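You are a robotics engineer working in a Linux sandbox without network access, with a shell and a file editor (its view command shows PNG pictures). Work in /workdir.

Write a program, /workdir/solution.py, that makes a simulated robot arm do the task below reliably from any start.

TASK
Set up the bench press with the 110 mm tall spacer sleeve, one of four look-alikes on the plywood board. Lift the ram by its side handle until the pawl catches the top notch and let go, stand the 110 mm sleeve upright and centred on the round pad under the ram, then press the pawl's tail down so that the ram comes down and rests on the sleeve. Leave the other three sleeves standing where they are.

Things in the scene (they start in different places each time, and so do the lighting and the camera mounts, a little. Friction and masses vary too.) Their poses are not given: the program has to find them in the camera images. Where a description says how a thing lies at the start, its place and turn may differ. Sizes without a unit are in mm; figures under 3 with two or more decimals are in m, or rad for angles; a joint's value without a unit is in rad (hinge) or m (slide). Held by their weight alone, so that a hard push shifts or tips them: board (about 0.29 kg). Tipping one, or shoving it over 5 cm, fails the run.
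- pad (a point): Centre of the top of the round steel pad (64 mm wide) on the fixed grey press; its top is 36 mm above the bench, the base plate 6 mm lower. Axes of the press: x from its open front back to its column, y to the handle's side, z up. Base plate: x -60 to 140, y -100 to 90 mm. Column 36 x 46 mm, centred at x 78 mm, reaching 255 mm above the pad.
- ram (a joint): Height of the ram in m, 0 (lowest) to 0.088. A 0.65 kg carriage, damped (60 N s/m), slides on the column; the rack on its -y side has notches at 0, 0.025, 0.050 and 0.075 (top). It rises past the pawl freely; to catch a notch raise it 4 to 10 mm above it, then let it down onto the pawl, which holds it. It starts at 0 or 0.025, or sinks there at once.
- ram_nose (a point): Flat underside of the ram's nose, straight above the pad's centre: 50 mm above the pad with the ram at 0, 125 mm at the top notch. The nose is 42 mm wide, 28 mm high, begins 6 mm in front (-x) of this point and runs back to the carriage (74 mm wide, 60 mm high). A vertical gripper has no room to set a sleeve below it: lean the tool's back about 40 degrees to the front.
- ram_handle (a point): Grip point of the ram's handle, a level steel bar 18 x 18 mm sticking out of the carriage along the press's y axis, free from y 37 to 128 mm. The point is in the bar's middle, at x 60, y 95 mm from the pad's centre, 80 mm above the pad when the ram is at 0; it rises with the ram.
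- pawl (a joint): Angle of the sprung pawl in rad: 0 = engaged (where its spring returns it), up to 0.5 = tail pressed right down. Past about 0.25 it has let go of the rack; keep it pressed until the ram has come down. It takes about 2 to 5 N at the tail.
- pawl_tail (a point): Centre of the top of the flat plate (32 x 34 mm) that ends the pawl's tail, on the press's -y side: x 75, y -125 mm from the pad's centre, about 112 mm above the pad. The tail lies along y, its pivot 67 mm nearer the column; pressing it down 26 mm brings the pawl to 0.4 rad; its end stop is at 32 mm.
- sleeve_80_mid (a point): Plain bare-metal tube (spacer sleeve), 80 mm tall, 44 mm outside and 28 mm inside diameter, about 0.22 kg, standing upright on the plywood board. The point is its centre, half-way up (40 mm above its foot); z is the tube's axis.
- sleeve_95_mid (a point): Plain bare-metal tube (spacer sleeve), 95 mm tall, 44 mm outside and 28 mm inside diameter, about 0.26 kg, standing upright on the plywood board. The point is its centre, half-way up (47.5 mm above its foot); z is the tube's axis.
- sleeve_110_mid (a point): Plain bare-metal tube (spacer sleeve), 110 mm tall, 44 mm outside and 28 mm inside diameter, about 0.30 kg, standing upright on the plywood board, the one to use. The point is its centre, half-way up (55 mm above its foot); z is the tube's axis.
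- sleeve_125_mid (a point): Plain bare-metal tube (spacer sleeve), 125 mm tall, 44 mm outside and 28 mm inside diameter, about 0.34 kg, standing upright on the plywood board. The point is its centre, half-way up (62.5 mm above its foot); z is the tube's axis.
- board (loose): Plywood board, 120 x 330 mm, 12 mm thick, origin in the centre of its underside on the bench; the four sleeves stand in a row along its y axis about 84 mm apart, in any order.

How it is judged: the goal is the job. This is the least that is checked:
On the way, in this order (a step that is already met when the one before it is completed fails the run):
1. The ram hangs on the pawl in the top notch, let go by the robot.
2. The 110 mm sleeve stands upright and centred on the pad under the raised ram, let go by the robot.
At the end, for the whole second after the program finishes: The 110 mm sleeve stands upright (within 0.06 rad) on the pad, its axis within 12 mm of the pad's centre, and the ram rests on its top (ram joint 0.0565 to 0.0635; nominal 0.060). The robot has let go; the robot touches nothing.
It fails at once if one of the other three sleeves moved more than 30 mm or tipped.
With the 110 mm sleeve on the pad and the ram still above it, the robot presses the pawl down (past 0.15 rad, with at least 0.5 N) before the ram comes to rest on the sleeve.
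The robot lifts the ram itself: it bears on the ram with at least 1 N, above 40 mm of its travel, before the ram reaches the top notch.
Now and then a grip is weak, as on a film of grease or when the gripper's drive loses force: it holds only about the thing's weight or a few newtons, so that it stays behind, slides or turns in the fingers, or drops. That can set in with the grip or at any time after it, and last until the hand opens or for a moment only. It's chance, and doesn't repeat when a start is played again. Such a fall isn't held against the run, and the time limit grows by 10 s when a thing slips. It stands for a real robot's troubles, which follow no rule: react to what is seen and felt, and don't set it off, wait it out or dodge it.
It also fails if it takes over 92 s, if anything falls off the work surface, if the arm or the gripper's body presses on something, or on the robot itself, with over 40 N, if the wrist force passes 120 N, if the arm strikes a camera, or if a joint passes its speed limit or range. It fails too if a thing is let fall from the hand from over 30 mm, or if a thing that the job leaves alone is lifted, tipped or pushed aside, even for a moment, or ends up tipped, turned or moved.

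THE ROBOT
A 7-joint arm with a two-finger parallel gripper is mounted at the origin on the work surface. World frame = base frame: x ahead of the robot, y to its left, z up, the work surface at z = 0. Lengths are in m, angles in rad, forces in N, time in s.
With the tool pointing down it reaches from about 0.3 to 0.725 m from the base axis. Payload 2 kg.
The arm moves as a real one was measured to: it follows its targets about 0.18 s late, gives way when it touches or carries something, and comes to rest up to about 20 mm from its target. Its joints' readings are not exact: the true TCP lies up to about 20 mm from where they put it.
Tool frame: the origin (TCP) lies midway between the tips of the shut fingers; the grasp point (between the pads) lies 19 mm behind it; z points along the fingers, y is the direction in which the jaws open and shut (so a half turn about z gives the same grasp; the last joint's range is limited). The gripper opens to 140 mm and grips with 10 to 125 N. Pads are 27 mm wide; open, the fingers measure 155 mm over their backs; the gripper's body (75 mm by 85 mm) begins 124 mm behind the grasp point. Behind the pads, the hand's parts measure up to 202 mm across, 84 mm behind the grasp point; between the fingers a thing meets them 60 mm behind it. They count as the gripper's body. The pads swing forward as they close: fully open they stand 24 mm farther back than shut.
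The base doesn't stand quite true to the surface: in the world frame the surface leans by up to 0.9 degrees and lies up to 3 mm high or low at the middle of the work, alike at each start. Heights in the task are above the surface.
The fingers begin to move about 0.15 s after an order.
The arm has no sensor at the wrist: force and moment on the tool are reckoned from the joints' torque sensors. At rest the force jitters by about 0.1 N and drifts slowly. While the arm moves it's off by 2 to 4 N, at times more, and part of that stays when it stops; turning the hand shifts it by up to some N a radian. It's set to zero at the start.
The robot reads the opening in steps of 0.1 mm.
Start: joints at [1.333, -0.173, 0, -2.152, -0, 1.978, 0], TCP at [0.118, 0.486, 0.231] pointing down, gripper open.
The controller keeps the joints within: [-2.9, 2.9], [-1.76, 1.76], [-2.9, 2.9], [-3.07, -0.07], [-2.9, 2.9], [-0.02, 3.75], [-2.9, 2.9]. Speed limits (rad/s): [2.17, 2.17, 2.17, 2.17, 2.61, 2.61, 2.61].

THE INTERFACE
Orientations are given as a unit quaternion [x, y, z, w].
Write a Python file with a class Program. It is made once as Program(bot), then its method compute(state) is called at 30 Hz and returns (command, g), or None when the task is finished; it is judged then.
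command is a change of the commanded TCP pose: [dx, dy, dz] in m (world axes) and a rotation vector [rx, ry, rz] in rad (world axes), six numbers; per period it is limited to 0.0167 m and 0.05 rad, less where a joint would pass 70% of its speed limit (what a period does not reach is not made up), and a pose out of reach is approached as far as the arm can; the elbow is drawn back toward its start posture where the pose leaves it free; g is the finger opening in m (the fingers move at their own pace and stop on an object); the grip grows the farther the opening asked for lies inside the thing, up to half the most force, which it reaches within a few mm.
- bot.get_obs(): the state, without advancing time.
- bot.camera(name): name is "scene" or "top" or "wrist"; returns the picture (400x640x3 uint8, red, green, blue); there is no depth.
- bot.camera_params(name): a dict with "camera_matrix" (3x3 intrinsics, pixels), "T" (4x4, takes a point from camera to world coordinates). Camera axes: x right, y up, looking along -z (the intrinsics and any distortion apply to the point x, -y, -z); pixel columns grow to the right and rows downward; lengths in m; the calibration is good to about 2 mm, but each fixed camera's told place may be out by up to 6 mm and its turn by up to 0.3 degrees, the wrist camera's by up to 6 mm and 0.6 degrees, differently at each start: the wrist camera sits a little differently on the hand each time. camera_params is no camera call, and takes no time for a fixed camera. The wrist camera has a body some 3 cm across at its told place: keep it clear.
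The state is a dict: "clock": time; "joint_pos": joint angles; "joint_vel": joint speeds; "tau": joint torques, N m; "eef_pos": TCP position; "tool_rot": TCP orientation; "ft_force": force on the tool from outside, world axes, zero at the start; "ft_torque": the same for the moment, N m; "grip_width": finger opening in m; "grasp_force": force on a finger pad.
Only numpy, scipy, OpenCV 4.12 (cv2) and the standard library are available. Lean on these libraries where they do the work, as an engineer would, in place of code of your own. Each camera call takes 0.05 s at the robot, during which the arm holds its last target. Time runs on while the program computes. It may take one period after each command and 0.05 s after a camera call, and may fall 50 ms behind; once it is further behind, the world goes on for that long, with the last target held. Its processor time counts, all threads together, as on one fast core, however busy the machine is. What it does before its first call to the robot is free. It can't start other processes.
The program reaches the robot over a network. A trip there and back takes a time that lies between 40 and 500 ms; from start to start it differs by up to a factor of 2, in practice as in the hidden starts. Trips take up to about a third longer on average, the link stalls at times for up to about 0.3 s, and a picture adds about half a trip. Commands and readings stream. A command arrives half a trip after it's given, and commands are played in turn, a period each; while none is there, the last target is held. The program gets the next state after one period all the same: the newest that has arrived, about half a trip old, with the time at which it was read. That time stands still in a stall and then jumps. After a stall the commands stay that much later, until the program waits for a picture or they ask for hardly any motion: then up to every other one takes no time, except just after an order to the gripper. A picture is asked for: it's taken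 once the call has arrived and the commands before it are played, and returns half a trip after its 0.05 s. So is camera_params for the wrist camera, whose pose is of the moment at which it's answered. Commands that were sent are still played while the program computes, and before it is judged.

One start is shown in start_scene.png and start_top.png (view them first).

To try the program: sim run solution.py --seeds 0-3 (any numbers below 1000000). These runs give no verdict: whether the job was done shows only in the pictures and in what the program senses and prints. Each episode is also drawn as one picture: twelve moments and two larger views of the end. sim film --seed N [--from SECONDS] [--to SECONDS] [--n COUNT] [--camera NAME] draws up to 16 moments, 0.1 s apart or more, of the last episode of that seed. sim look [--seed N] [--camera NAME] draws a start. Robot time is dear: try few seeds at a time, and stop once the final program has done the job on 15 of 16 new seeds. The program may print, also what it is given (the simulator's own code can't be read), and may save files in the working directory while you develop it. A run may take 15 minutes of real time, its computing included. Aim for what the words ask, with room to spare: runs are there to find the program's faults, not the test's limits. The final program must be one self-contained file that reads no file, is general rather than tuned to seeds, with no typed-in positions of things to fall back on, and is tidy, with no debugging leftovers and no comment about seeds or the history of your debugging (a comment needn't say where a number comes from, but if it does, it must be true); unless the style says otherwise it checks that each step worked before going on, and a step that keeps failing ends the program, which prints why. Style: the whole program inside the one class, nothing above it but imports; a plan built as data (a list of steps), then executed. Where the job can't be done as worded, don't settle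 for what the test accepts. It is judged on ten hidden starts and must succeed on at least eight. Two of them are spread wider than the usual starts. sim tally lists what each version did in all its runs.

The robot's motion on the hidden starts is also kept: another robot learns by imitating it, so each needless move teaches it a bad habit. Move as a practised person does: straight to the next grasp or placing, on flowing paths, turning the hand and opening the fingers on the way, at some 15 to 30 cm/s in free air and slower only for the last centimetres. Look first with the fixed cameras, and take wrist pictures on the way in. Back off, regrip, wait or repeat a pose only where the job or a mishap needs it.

View /workdir/start_scene.png

View /workdir/start_top.png

```bash
cd /workdir; ls -la; sim --help; nproc; python3 -c "import cv2,scipy,numpy,sys;print(cv2.__version__,scipy.__version__,numpy.__version__,sys.version)"; pip list 2>/dev/null
```

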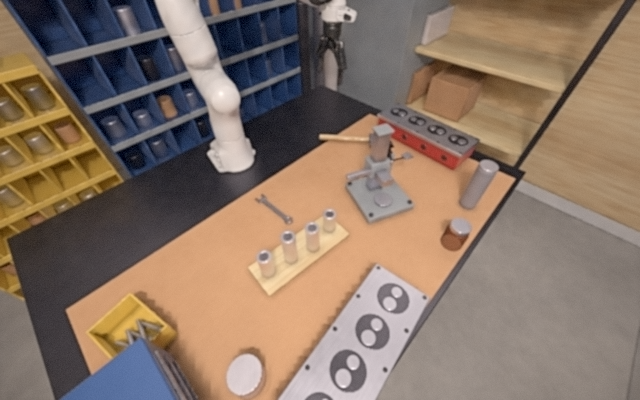

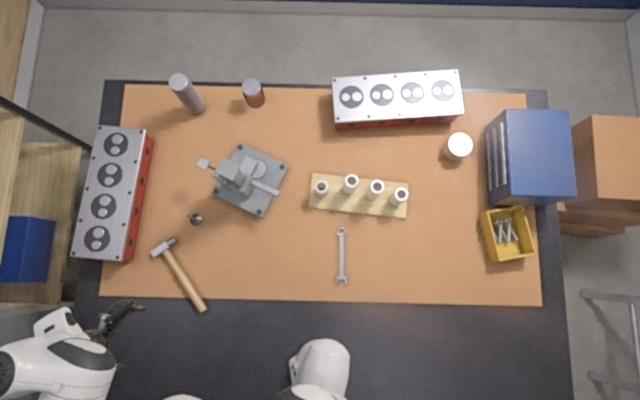

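```text
total 708
drwxr-xr-x  3 agent agent   4096 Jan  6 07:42 .
drwxr-xr-x 23 root  root    4096 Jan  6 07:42 ..
drwxr-xr-x  2 agent agent   4096 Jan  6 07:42 pics
-rw-r--r--  1 agent agent 375969 Jan  1  1970 start_scene.png
-rw-r--r--  1 agent agent 332541 Jan  1  1970 start_top.png
usage: sim [-h] {run,look,film,tally} ...

positional arguments:
  {run,look,film,tally}

options:
  -h, --help            show this help message and exit
4
4.12.0 1.16.1 2.3.5 3.13.15 (main, Aug  5 2026, 12:25:43) [GCC 15.3.0]
```

```bash
cd /workdir; for c in run look film tally; do sim $c --help; done; ls pics; for s in 0 1 2; do sim look --seed $s; done
```

```text
usage: sim run [-h] [--seeds SEEDS] [--film] program

positional arguments:
  program

options:
  -h, --help     show this help message and exit
  --seeds SEEDS
  --film
usage: sim look [-h] [--seed SEED] [--camera CAMERA]

options:
  -h, --help       show this help message and exit
  --seed SEED
  --camera CAMERA
usage: sim film [-h] [--seed SEED] [--from START] [--to STOP] [--n N]
                [--camera CAMERA]

options:
  -h, --help       show this help message and exit
  --seed SEED
  --from START
  --to STOP
  --n N
  --camera CAMERA
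usage: sim tally [-h] [program]

positional arguments:
  program

options:
  -h, --help  show this help message and exit
picture: /workdir/pics/look_1.png
picture: /workdir/pics/look_2.png
picture: /workdir/pics/look_3.png
```

View /workdir/pics/look_1.png

View /workdir/pics/look_2.png

View /workdir/pics/look_3.png

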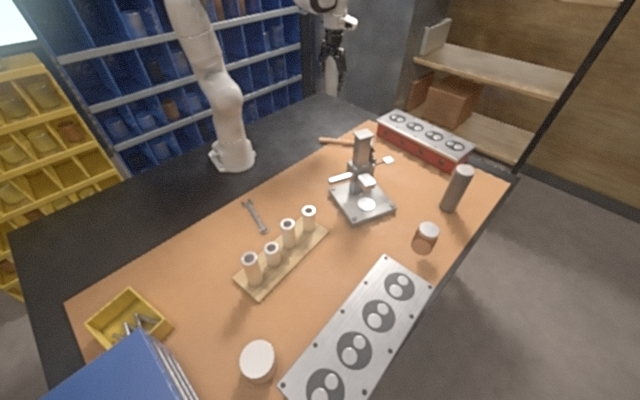

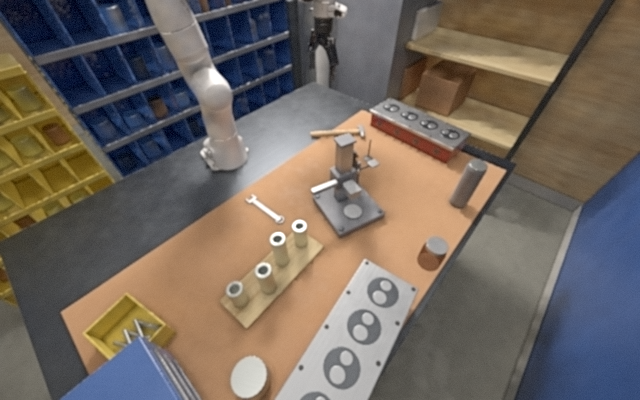

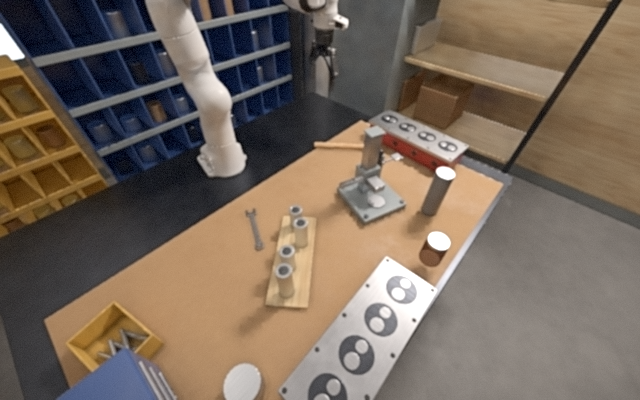

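```bash
cd /workdir; mkdir -p data dev; cat > dev/grab.py <<'E'
import numpy as np, pickle, os, time
class Program:
    def __init__(s,bot):
        s.bot=bot
    def compute(s,state):
        d={'state':state}
        for n in ('top','scene','wrist'):
            d[n]=s.bot.camera(n); d[n+'_p']=s.bot.camera_params(n)
            print(n,s.bot.get_obs()['clock'])
        k=len([f for f in os.listdir('/workdir/data') if f.startswith('g')])
        pickle.dump(d,open('/workdir/data/g%d_%d.pkl'%(k,time.time_ns()),'wb'))
        np.set_printoptions(precision=4,suppress=True)
        print({k:v for k,v in d.items() if k.endswith('_p') or k=='state'})
        return None
E
sim run dev/grab.py --seeds 0-0; ls data
```

```text
seed 0: ran (2.5 s)
  peaks (forces smoothed over 0.04 s; joint_speed as a share of its limit): {'wrist_N': 0.06, 'joint_speed': 0.0}
  printed:
    top 0.225
    scene 0.5833
    wrist 1.1167
    {'state': {'clock': 0.0, 'joint_pos': array([ 1.333 , -0.1684,  0.    , -2.1512, -0.    ,  1.9785,  0.    ]), 'joint_vel': array([-0.0035, -0.0008, -0.0028, -0.0001,  0.0016,  0.0048,  0.0004]), 'tau': array([  0.0551, -26.7145,  -0.1368,  24.1373,   0.6514,   2.5905,
            -0.0289]), 'eef_pos': array([0.1177, 0.4857, 0.2289]), 'tool_rot': array([ 0.786 ,  0.6182, -0.0017,  0.0013]), 'ft_force': array([0., 0., 0.]), 'ft_torque': array([-0.0014, -0.0009, -0.0021]), 'grasp_force': 0.0, 'grip_width': 0.139932}, 'top_p': {'camera_matrix': array([[374.4684,   0.    , 318.3258],
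           [  0.    , 374.4684, 203.1354],
           [  0.    ,   0.    ,   1.    ]]), 'T': array([[ 0.0109,  0.9809, -0.1941,  0.2771],
           [-0.9999,  0.0087, -0.0123,  0.0103],
           [-0.0104,  0.1942,  0.9809,  1.2442],
           [ 0.    ,  0.    ,  0.    ,  1.    ]])}, 'scene_p': {'camera_matrix': array([[272.1734,   0.    , 319.3653],
           [  0.    , 272.1734, 199.6011],
           [  0.    ,   0.    ,   1.    ]]), 'T': array([[ 0.7148, -0.5059,  0.4828,  0.9446],
           [ 0.6991,  0.5017, -0.5094, -0.4548],
           [ 0.0155,  0.7017,  0.7123,  0.7692],
           [ 0.    ,  0.    ,  0.    ,  1.    ]])}, 'wrist_p': {'camera_matrix': array([[346.8172,   0.    , 316.6922],
           [  0.    , 346.8172, 197.0559],
           [  0.    ,   0.    ,   1.    ]]), 'T': array([[-0.9718, -0.2317, -0.0448,  0.1099],
           [ 0.236 , -0.9531, -0.1893,  0.421 ],
           [ 0.0011, -0.1945,  0.9809,  0.4524],
           [ 0.    ,  0.    ,  0.    ,  1.    ]])}}
1 run
g0_1799221444934367991.pkl
```

```bash
cd /workdir; rm data/*; sed -i '/print(/d; s/^        return None/        return None/' dev/grab.py; cat dev/grab.py; for s in $(seq 0 23); do sim run dev/grab.py --seeds $s-$s >/dev/null; mv data/g*.pkl data/s$s.pkl; done; ls data
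cat > dev/mont.py <<'E'
import pickle,cv2,numpy as np,sys
def mont(ims,n):
    while len(ims)%n: ims.append(ims[0]*0)
    return np.vstack([np.hstack(ims[i:i+n]) for i in range(0,len(ims),n)])
if __name__=='__main__':
    D=[pickle.load(open(f'data/s{s}.pkl','rb')) for s in range(24)]
    cv2.imwrite('pics/m_top.png',mont([d['top'][60:320,120:480,::-1] for d in D],5))
    cv2.imwrite('pics/m_scene.png',mont([d['scene'][90:330,180:500,::-1] for d in D],6))
    cv2.imwrite('pics/m_wrist.png',mont([d['wrist'][:,:,::-1] for d in D[:4]],2))
E
python3 dev/mont.py
```

View /workdir/pics/m_top.png

View /workdir/pics/m_scene.png

View /workdir/pics/m_wrist.png

```text
import numpy as np, pickle, os, time
class Program:
    def __init__(s,bot):
        s.bot=bot
    def compute(s,state):
        d={'state':state}
        for n in ('top','scene','wrist'):
            d[n]=s.bot.camera(n); d[n+'_p']=s.bot.camera_params(n)
        k=len([f for f in os.listdir('/workdir/data') if f.startswith('g')])
        pickle.dump(d,open('/workdir/data/g%d_%d.pkl'%(k,time.time_ns()),'wb'))
        np.set_printoptions(precision=4,suppress=True)
        return None
s0.pkl
s1.pkl
s10.pkl
s11.pkl
s12.pkl
s13.pkl
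s14.pkl
s15.pkl
s16.pkl
s17.pkl
s18.pkl
s19.pkl
s2.pkl
s20.pkl
s21.pkl
s22.pkl
s23.pkl
s3.pkl
s4.pkl
s5.pkl
s6.pkl
s7.pkl
s8.pkl
s9.pkl
```

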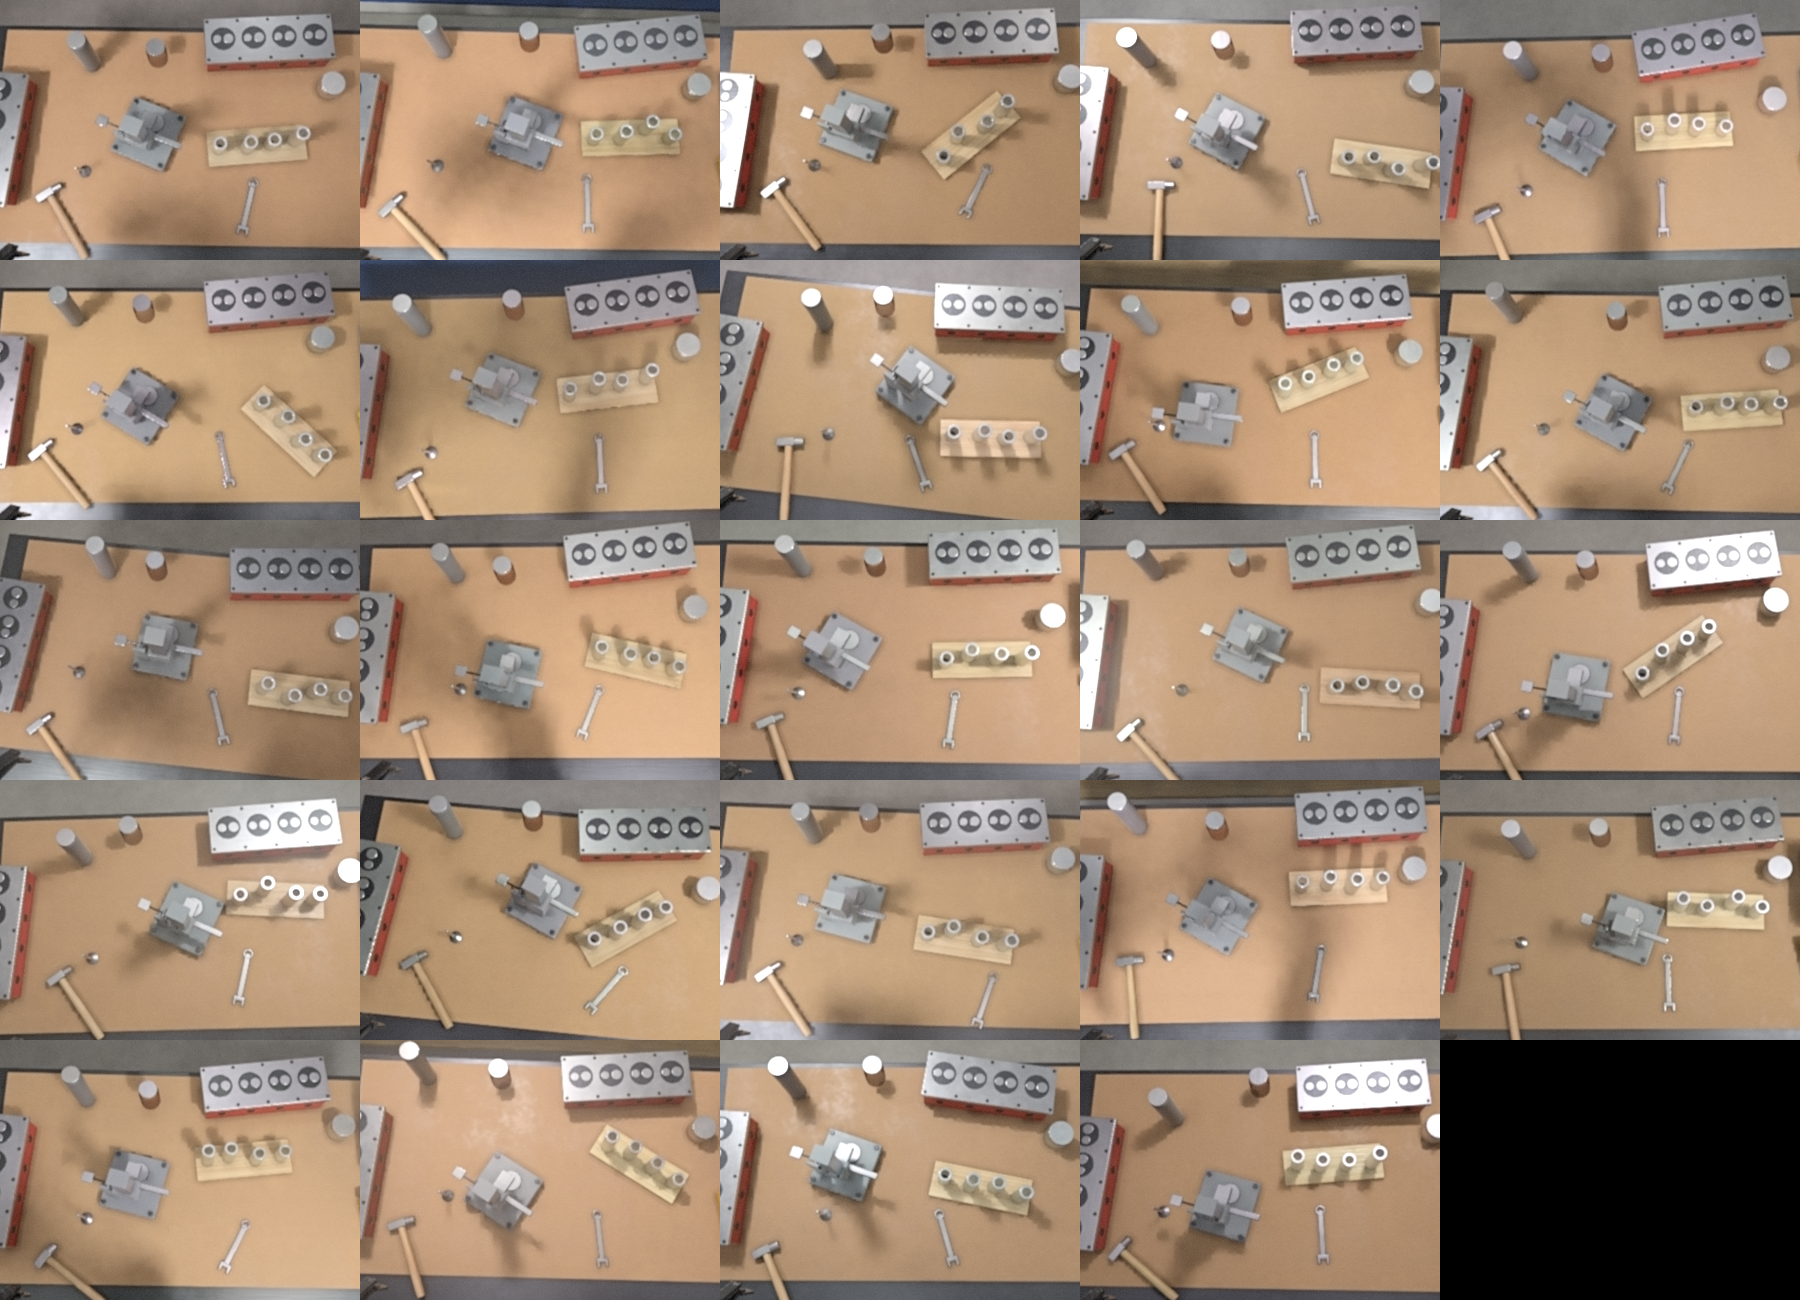

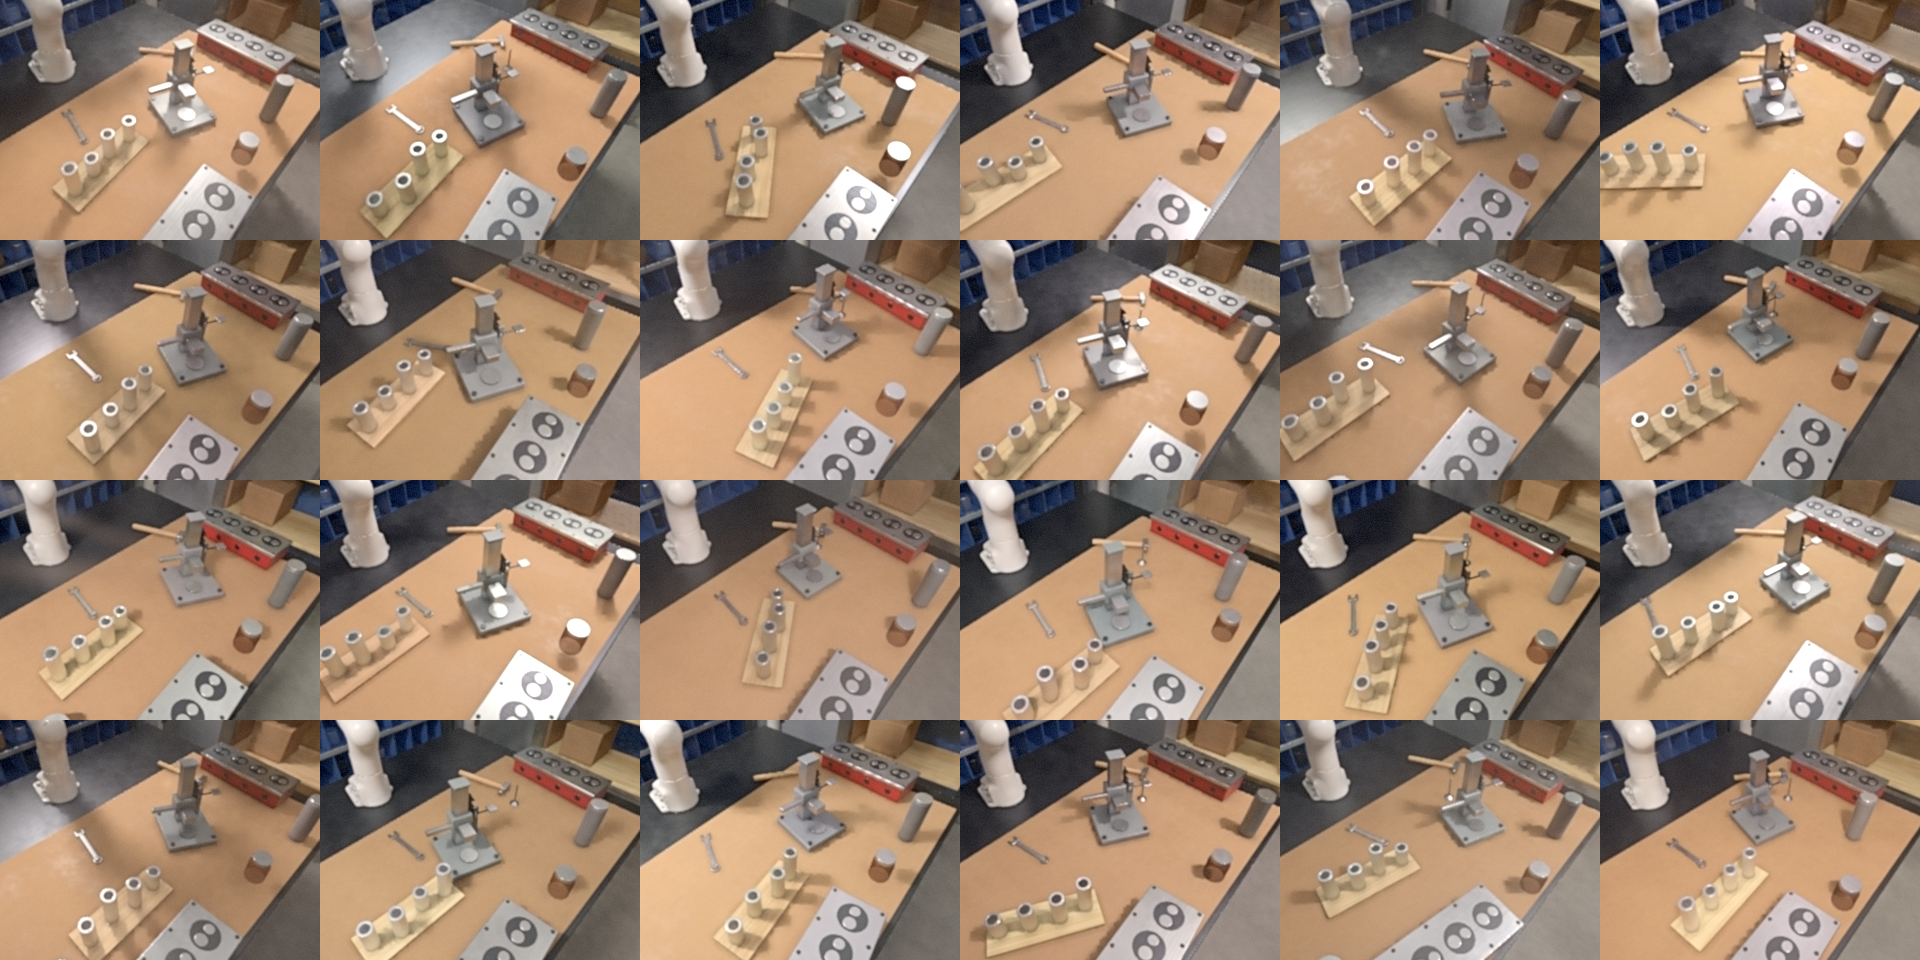

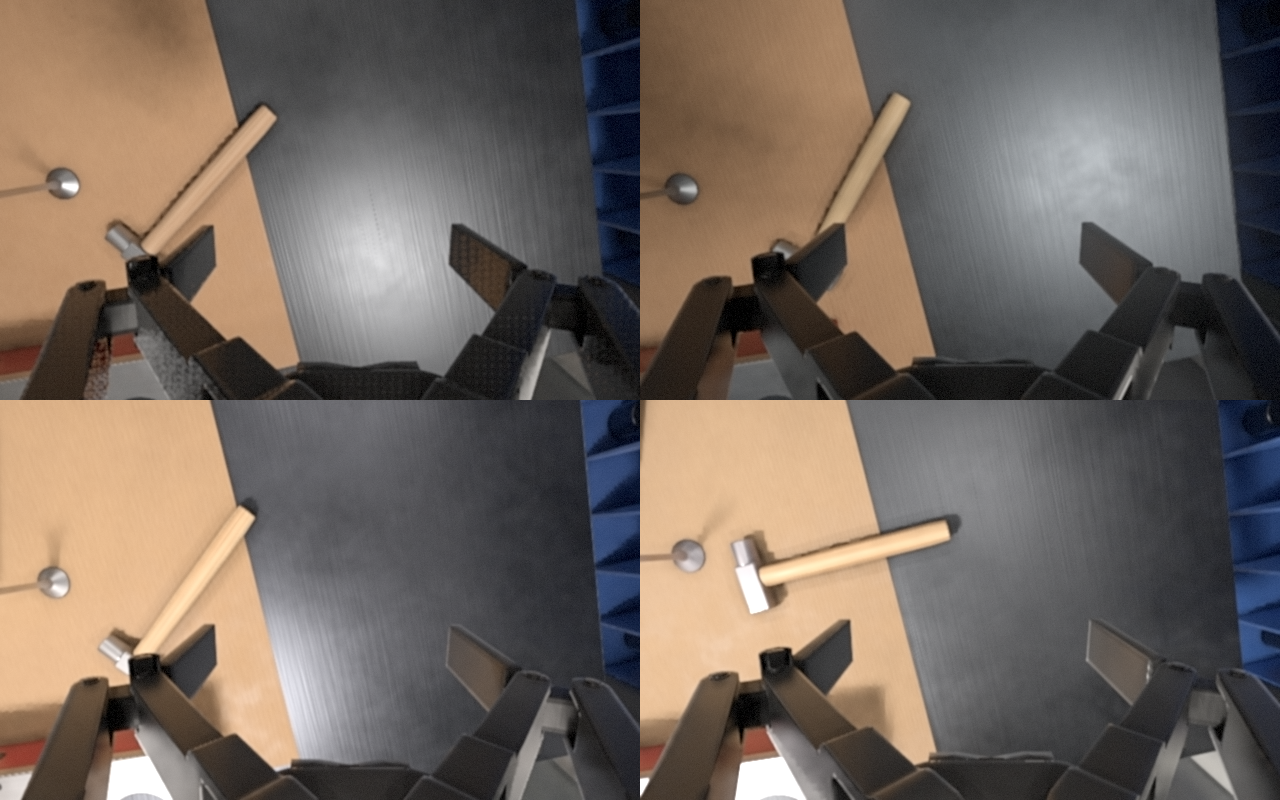

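```bash
cd /workdir; cat > dev/z.py <<'E'
import pickle,cv2,numpy as np,sys
from mont import mont
D=[pickle.load(open(f'data/s{s}.pkl','rb')) for s in range(24)]
up=lambda a:cv2.resize(a[:,:,::-1],None,fx=5,fy=5,interpolation=cv2.INTER_CUBIC)
cv2.imwrite('pics/z1.png',mont([up(D[s]['top'][130:250,190:470]) for s in (0,4)],1))
cv2.imwrite('pics/z2.png',mont([up(D[s]['scene'][115:315,220:420]) for s in (0,7)],2))
from scipy.spatial.transform import Rotation as R
np.set_printoptions(precision=4,suppress=True)
for d in D[:6]:
    st=d['state'];H=np.eye(4);H[:3,:3]=R.from_quat(st['tool_rot']).as_matrix();H[:3,3]=st['eef_pos']
    X=np.linalg.inv(H)@d['wrist_p']['T'];print(X[:3,3],R.from_matrix(X[:3,:3]).as_euler('xyz',degrees=True),d['wrist_p']['camera_matrix'][:2].ravel(),st['eef_pos'],st['joint_pos'])
print(X)
E
python3 dev/z.py
```

View /workdir/pics/z1.png

View /workdir/pics/z2.png

```text
[-0.0657  0.0077 -0.2232] [168.5385   0.0642 -89.9757] [346.8172   0.     316.6922   0.     346.8172 197.0559] [0.1177 0.4857 0.2289] [ 1.333  -0.1684  0.     -2.1512 -0.      1.9785  0.    ]
[-0.0657  0.0077 -0.2232] [168.5386   0.0642 -89.9755] [346.8172   0.     316.6922   0.     346.8172 197.0559] [0.1177 0.4857 0.2289] [ 1.333  -0.1684  0.     -2.1512  0.      1.9785 -0.    ]
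[-0.0657  0.0077 -0.2232] [168.5388   0.0643 -89.9753] [346.8172   0.     316.6922   0.     346.8172 197.0559] [0.1177 0.4857 0.2289] [ 1.333  -0.1684  0.     -2.1512 -0.      1.9785  0.    ]
[-0.0657  0.0077 -0.2232] [168.5387   0.064  -89.9757] [346.8172   0.     316.6922   0.     346.8172 197.0559] [0.1177 0.4857 0.2289] [ 1.333  -0.1684 -0.     -2.1512  0.      1.9785  0.    ]
[-0.0657  0.0077 -0.2232] [168.5387   0.0641 -89.9753] [346.8172   0.     316.6922   0.     346.8172 197.0559] [0.1177 0.4857 0.2289] [ 1.333  -0.1684  0.     -2.1512  0.      1.9785 -0.    ]
[-0.0657  0.0077 -0.2232] [168.5384   0.0641 -89.9753] [346.8172   0.     316.6922   0.     346.8172 197.0559] [0.1177 0.4857 0.2289] [ 1.333  -0.1684  0.     -2.1512  0.      1.9785 -0.    ]
[[ 0.0004 -0.9801 -0.1987 -0.0657]
 [-1.     -0.0006  0.001   0.0077]
 [-0.0011  0.1987 -0.9801 -0.2232]
 [ 0.      0.      0.      1.    ]]
```

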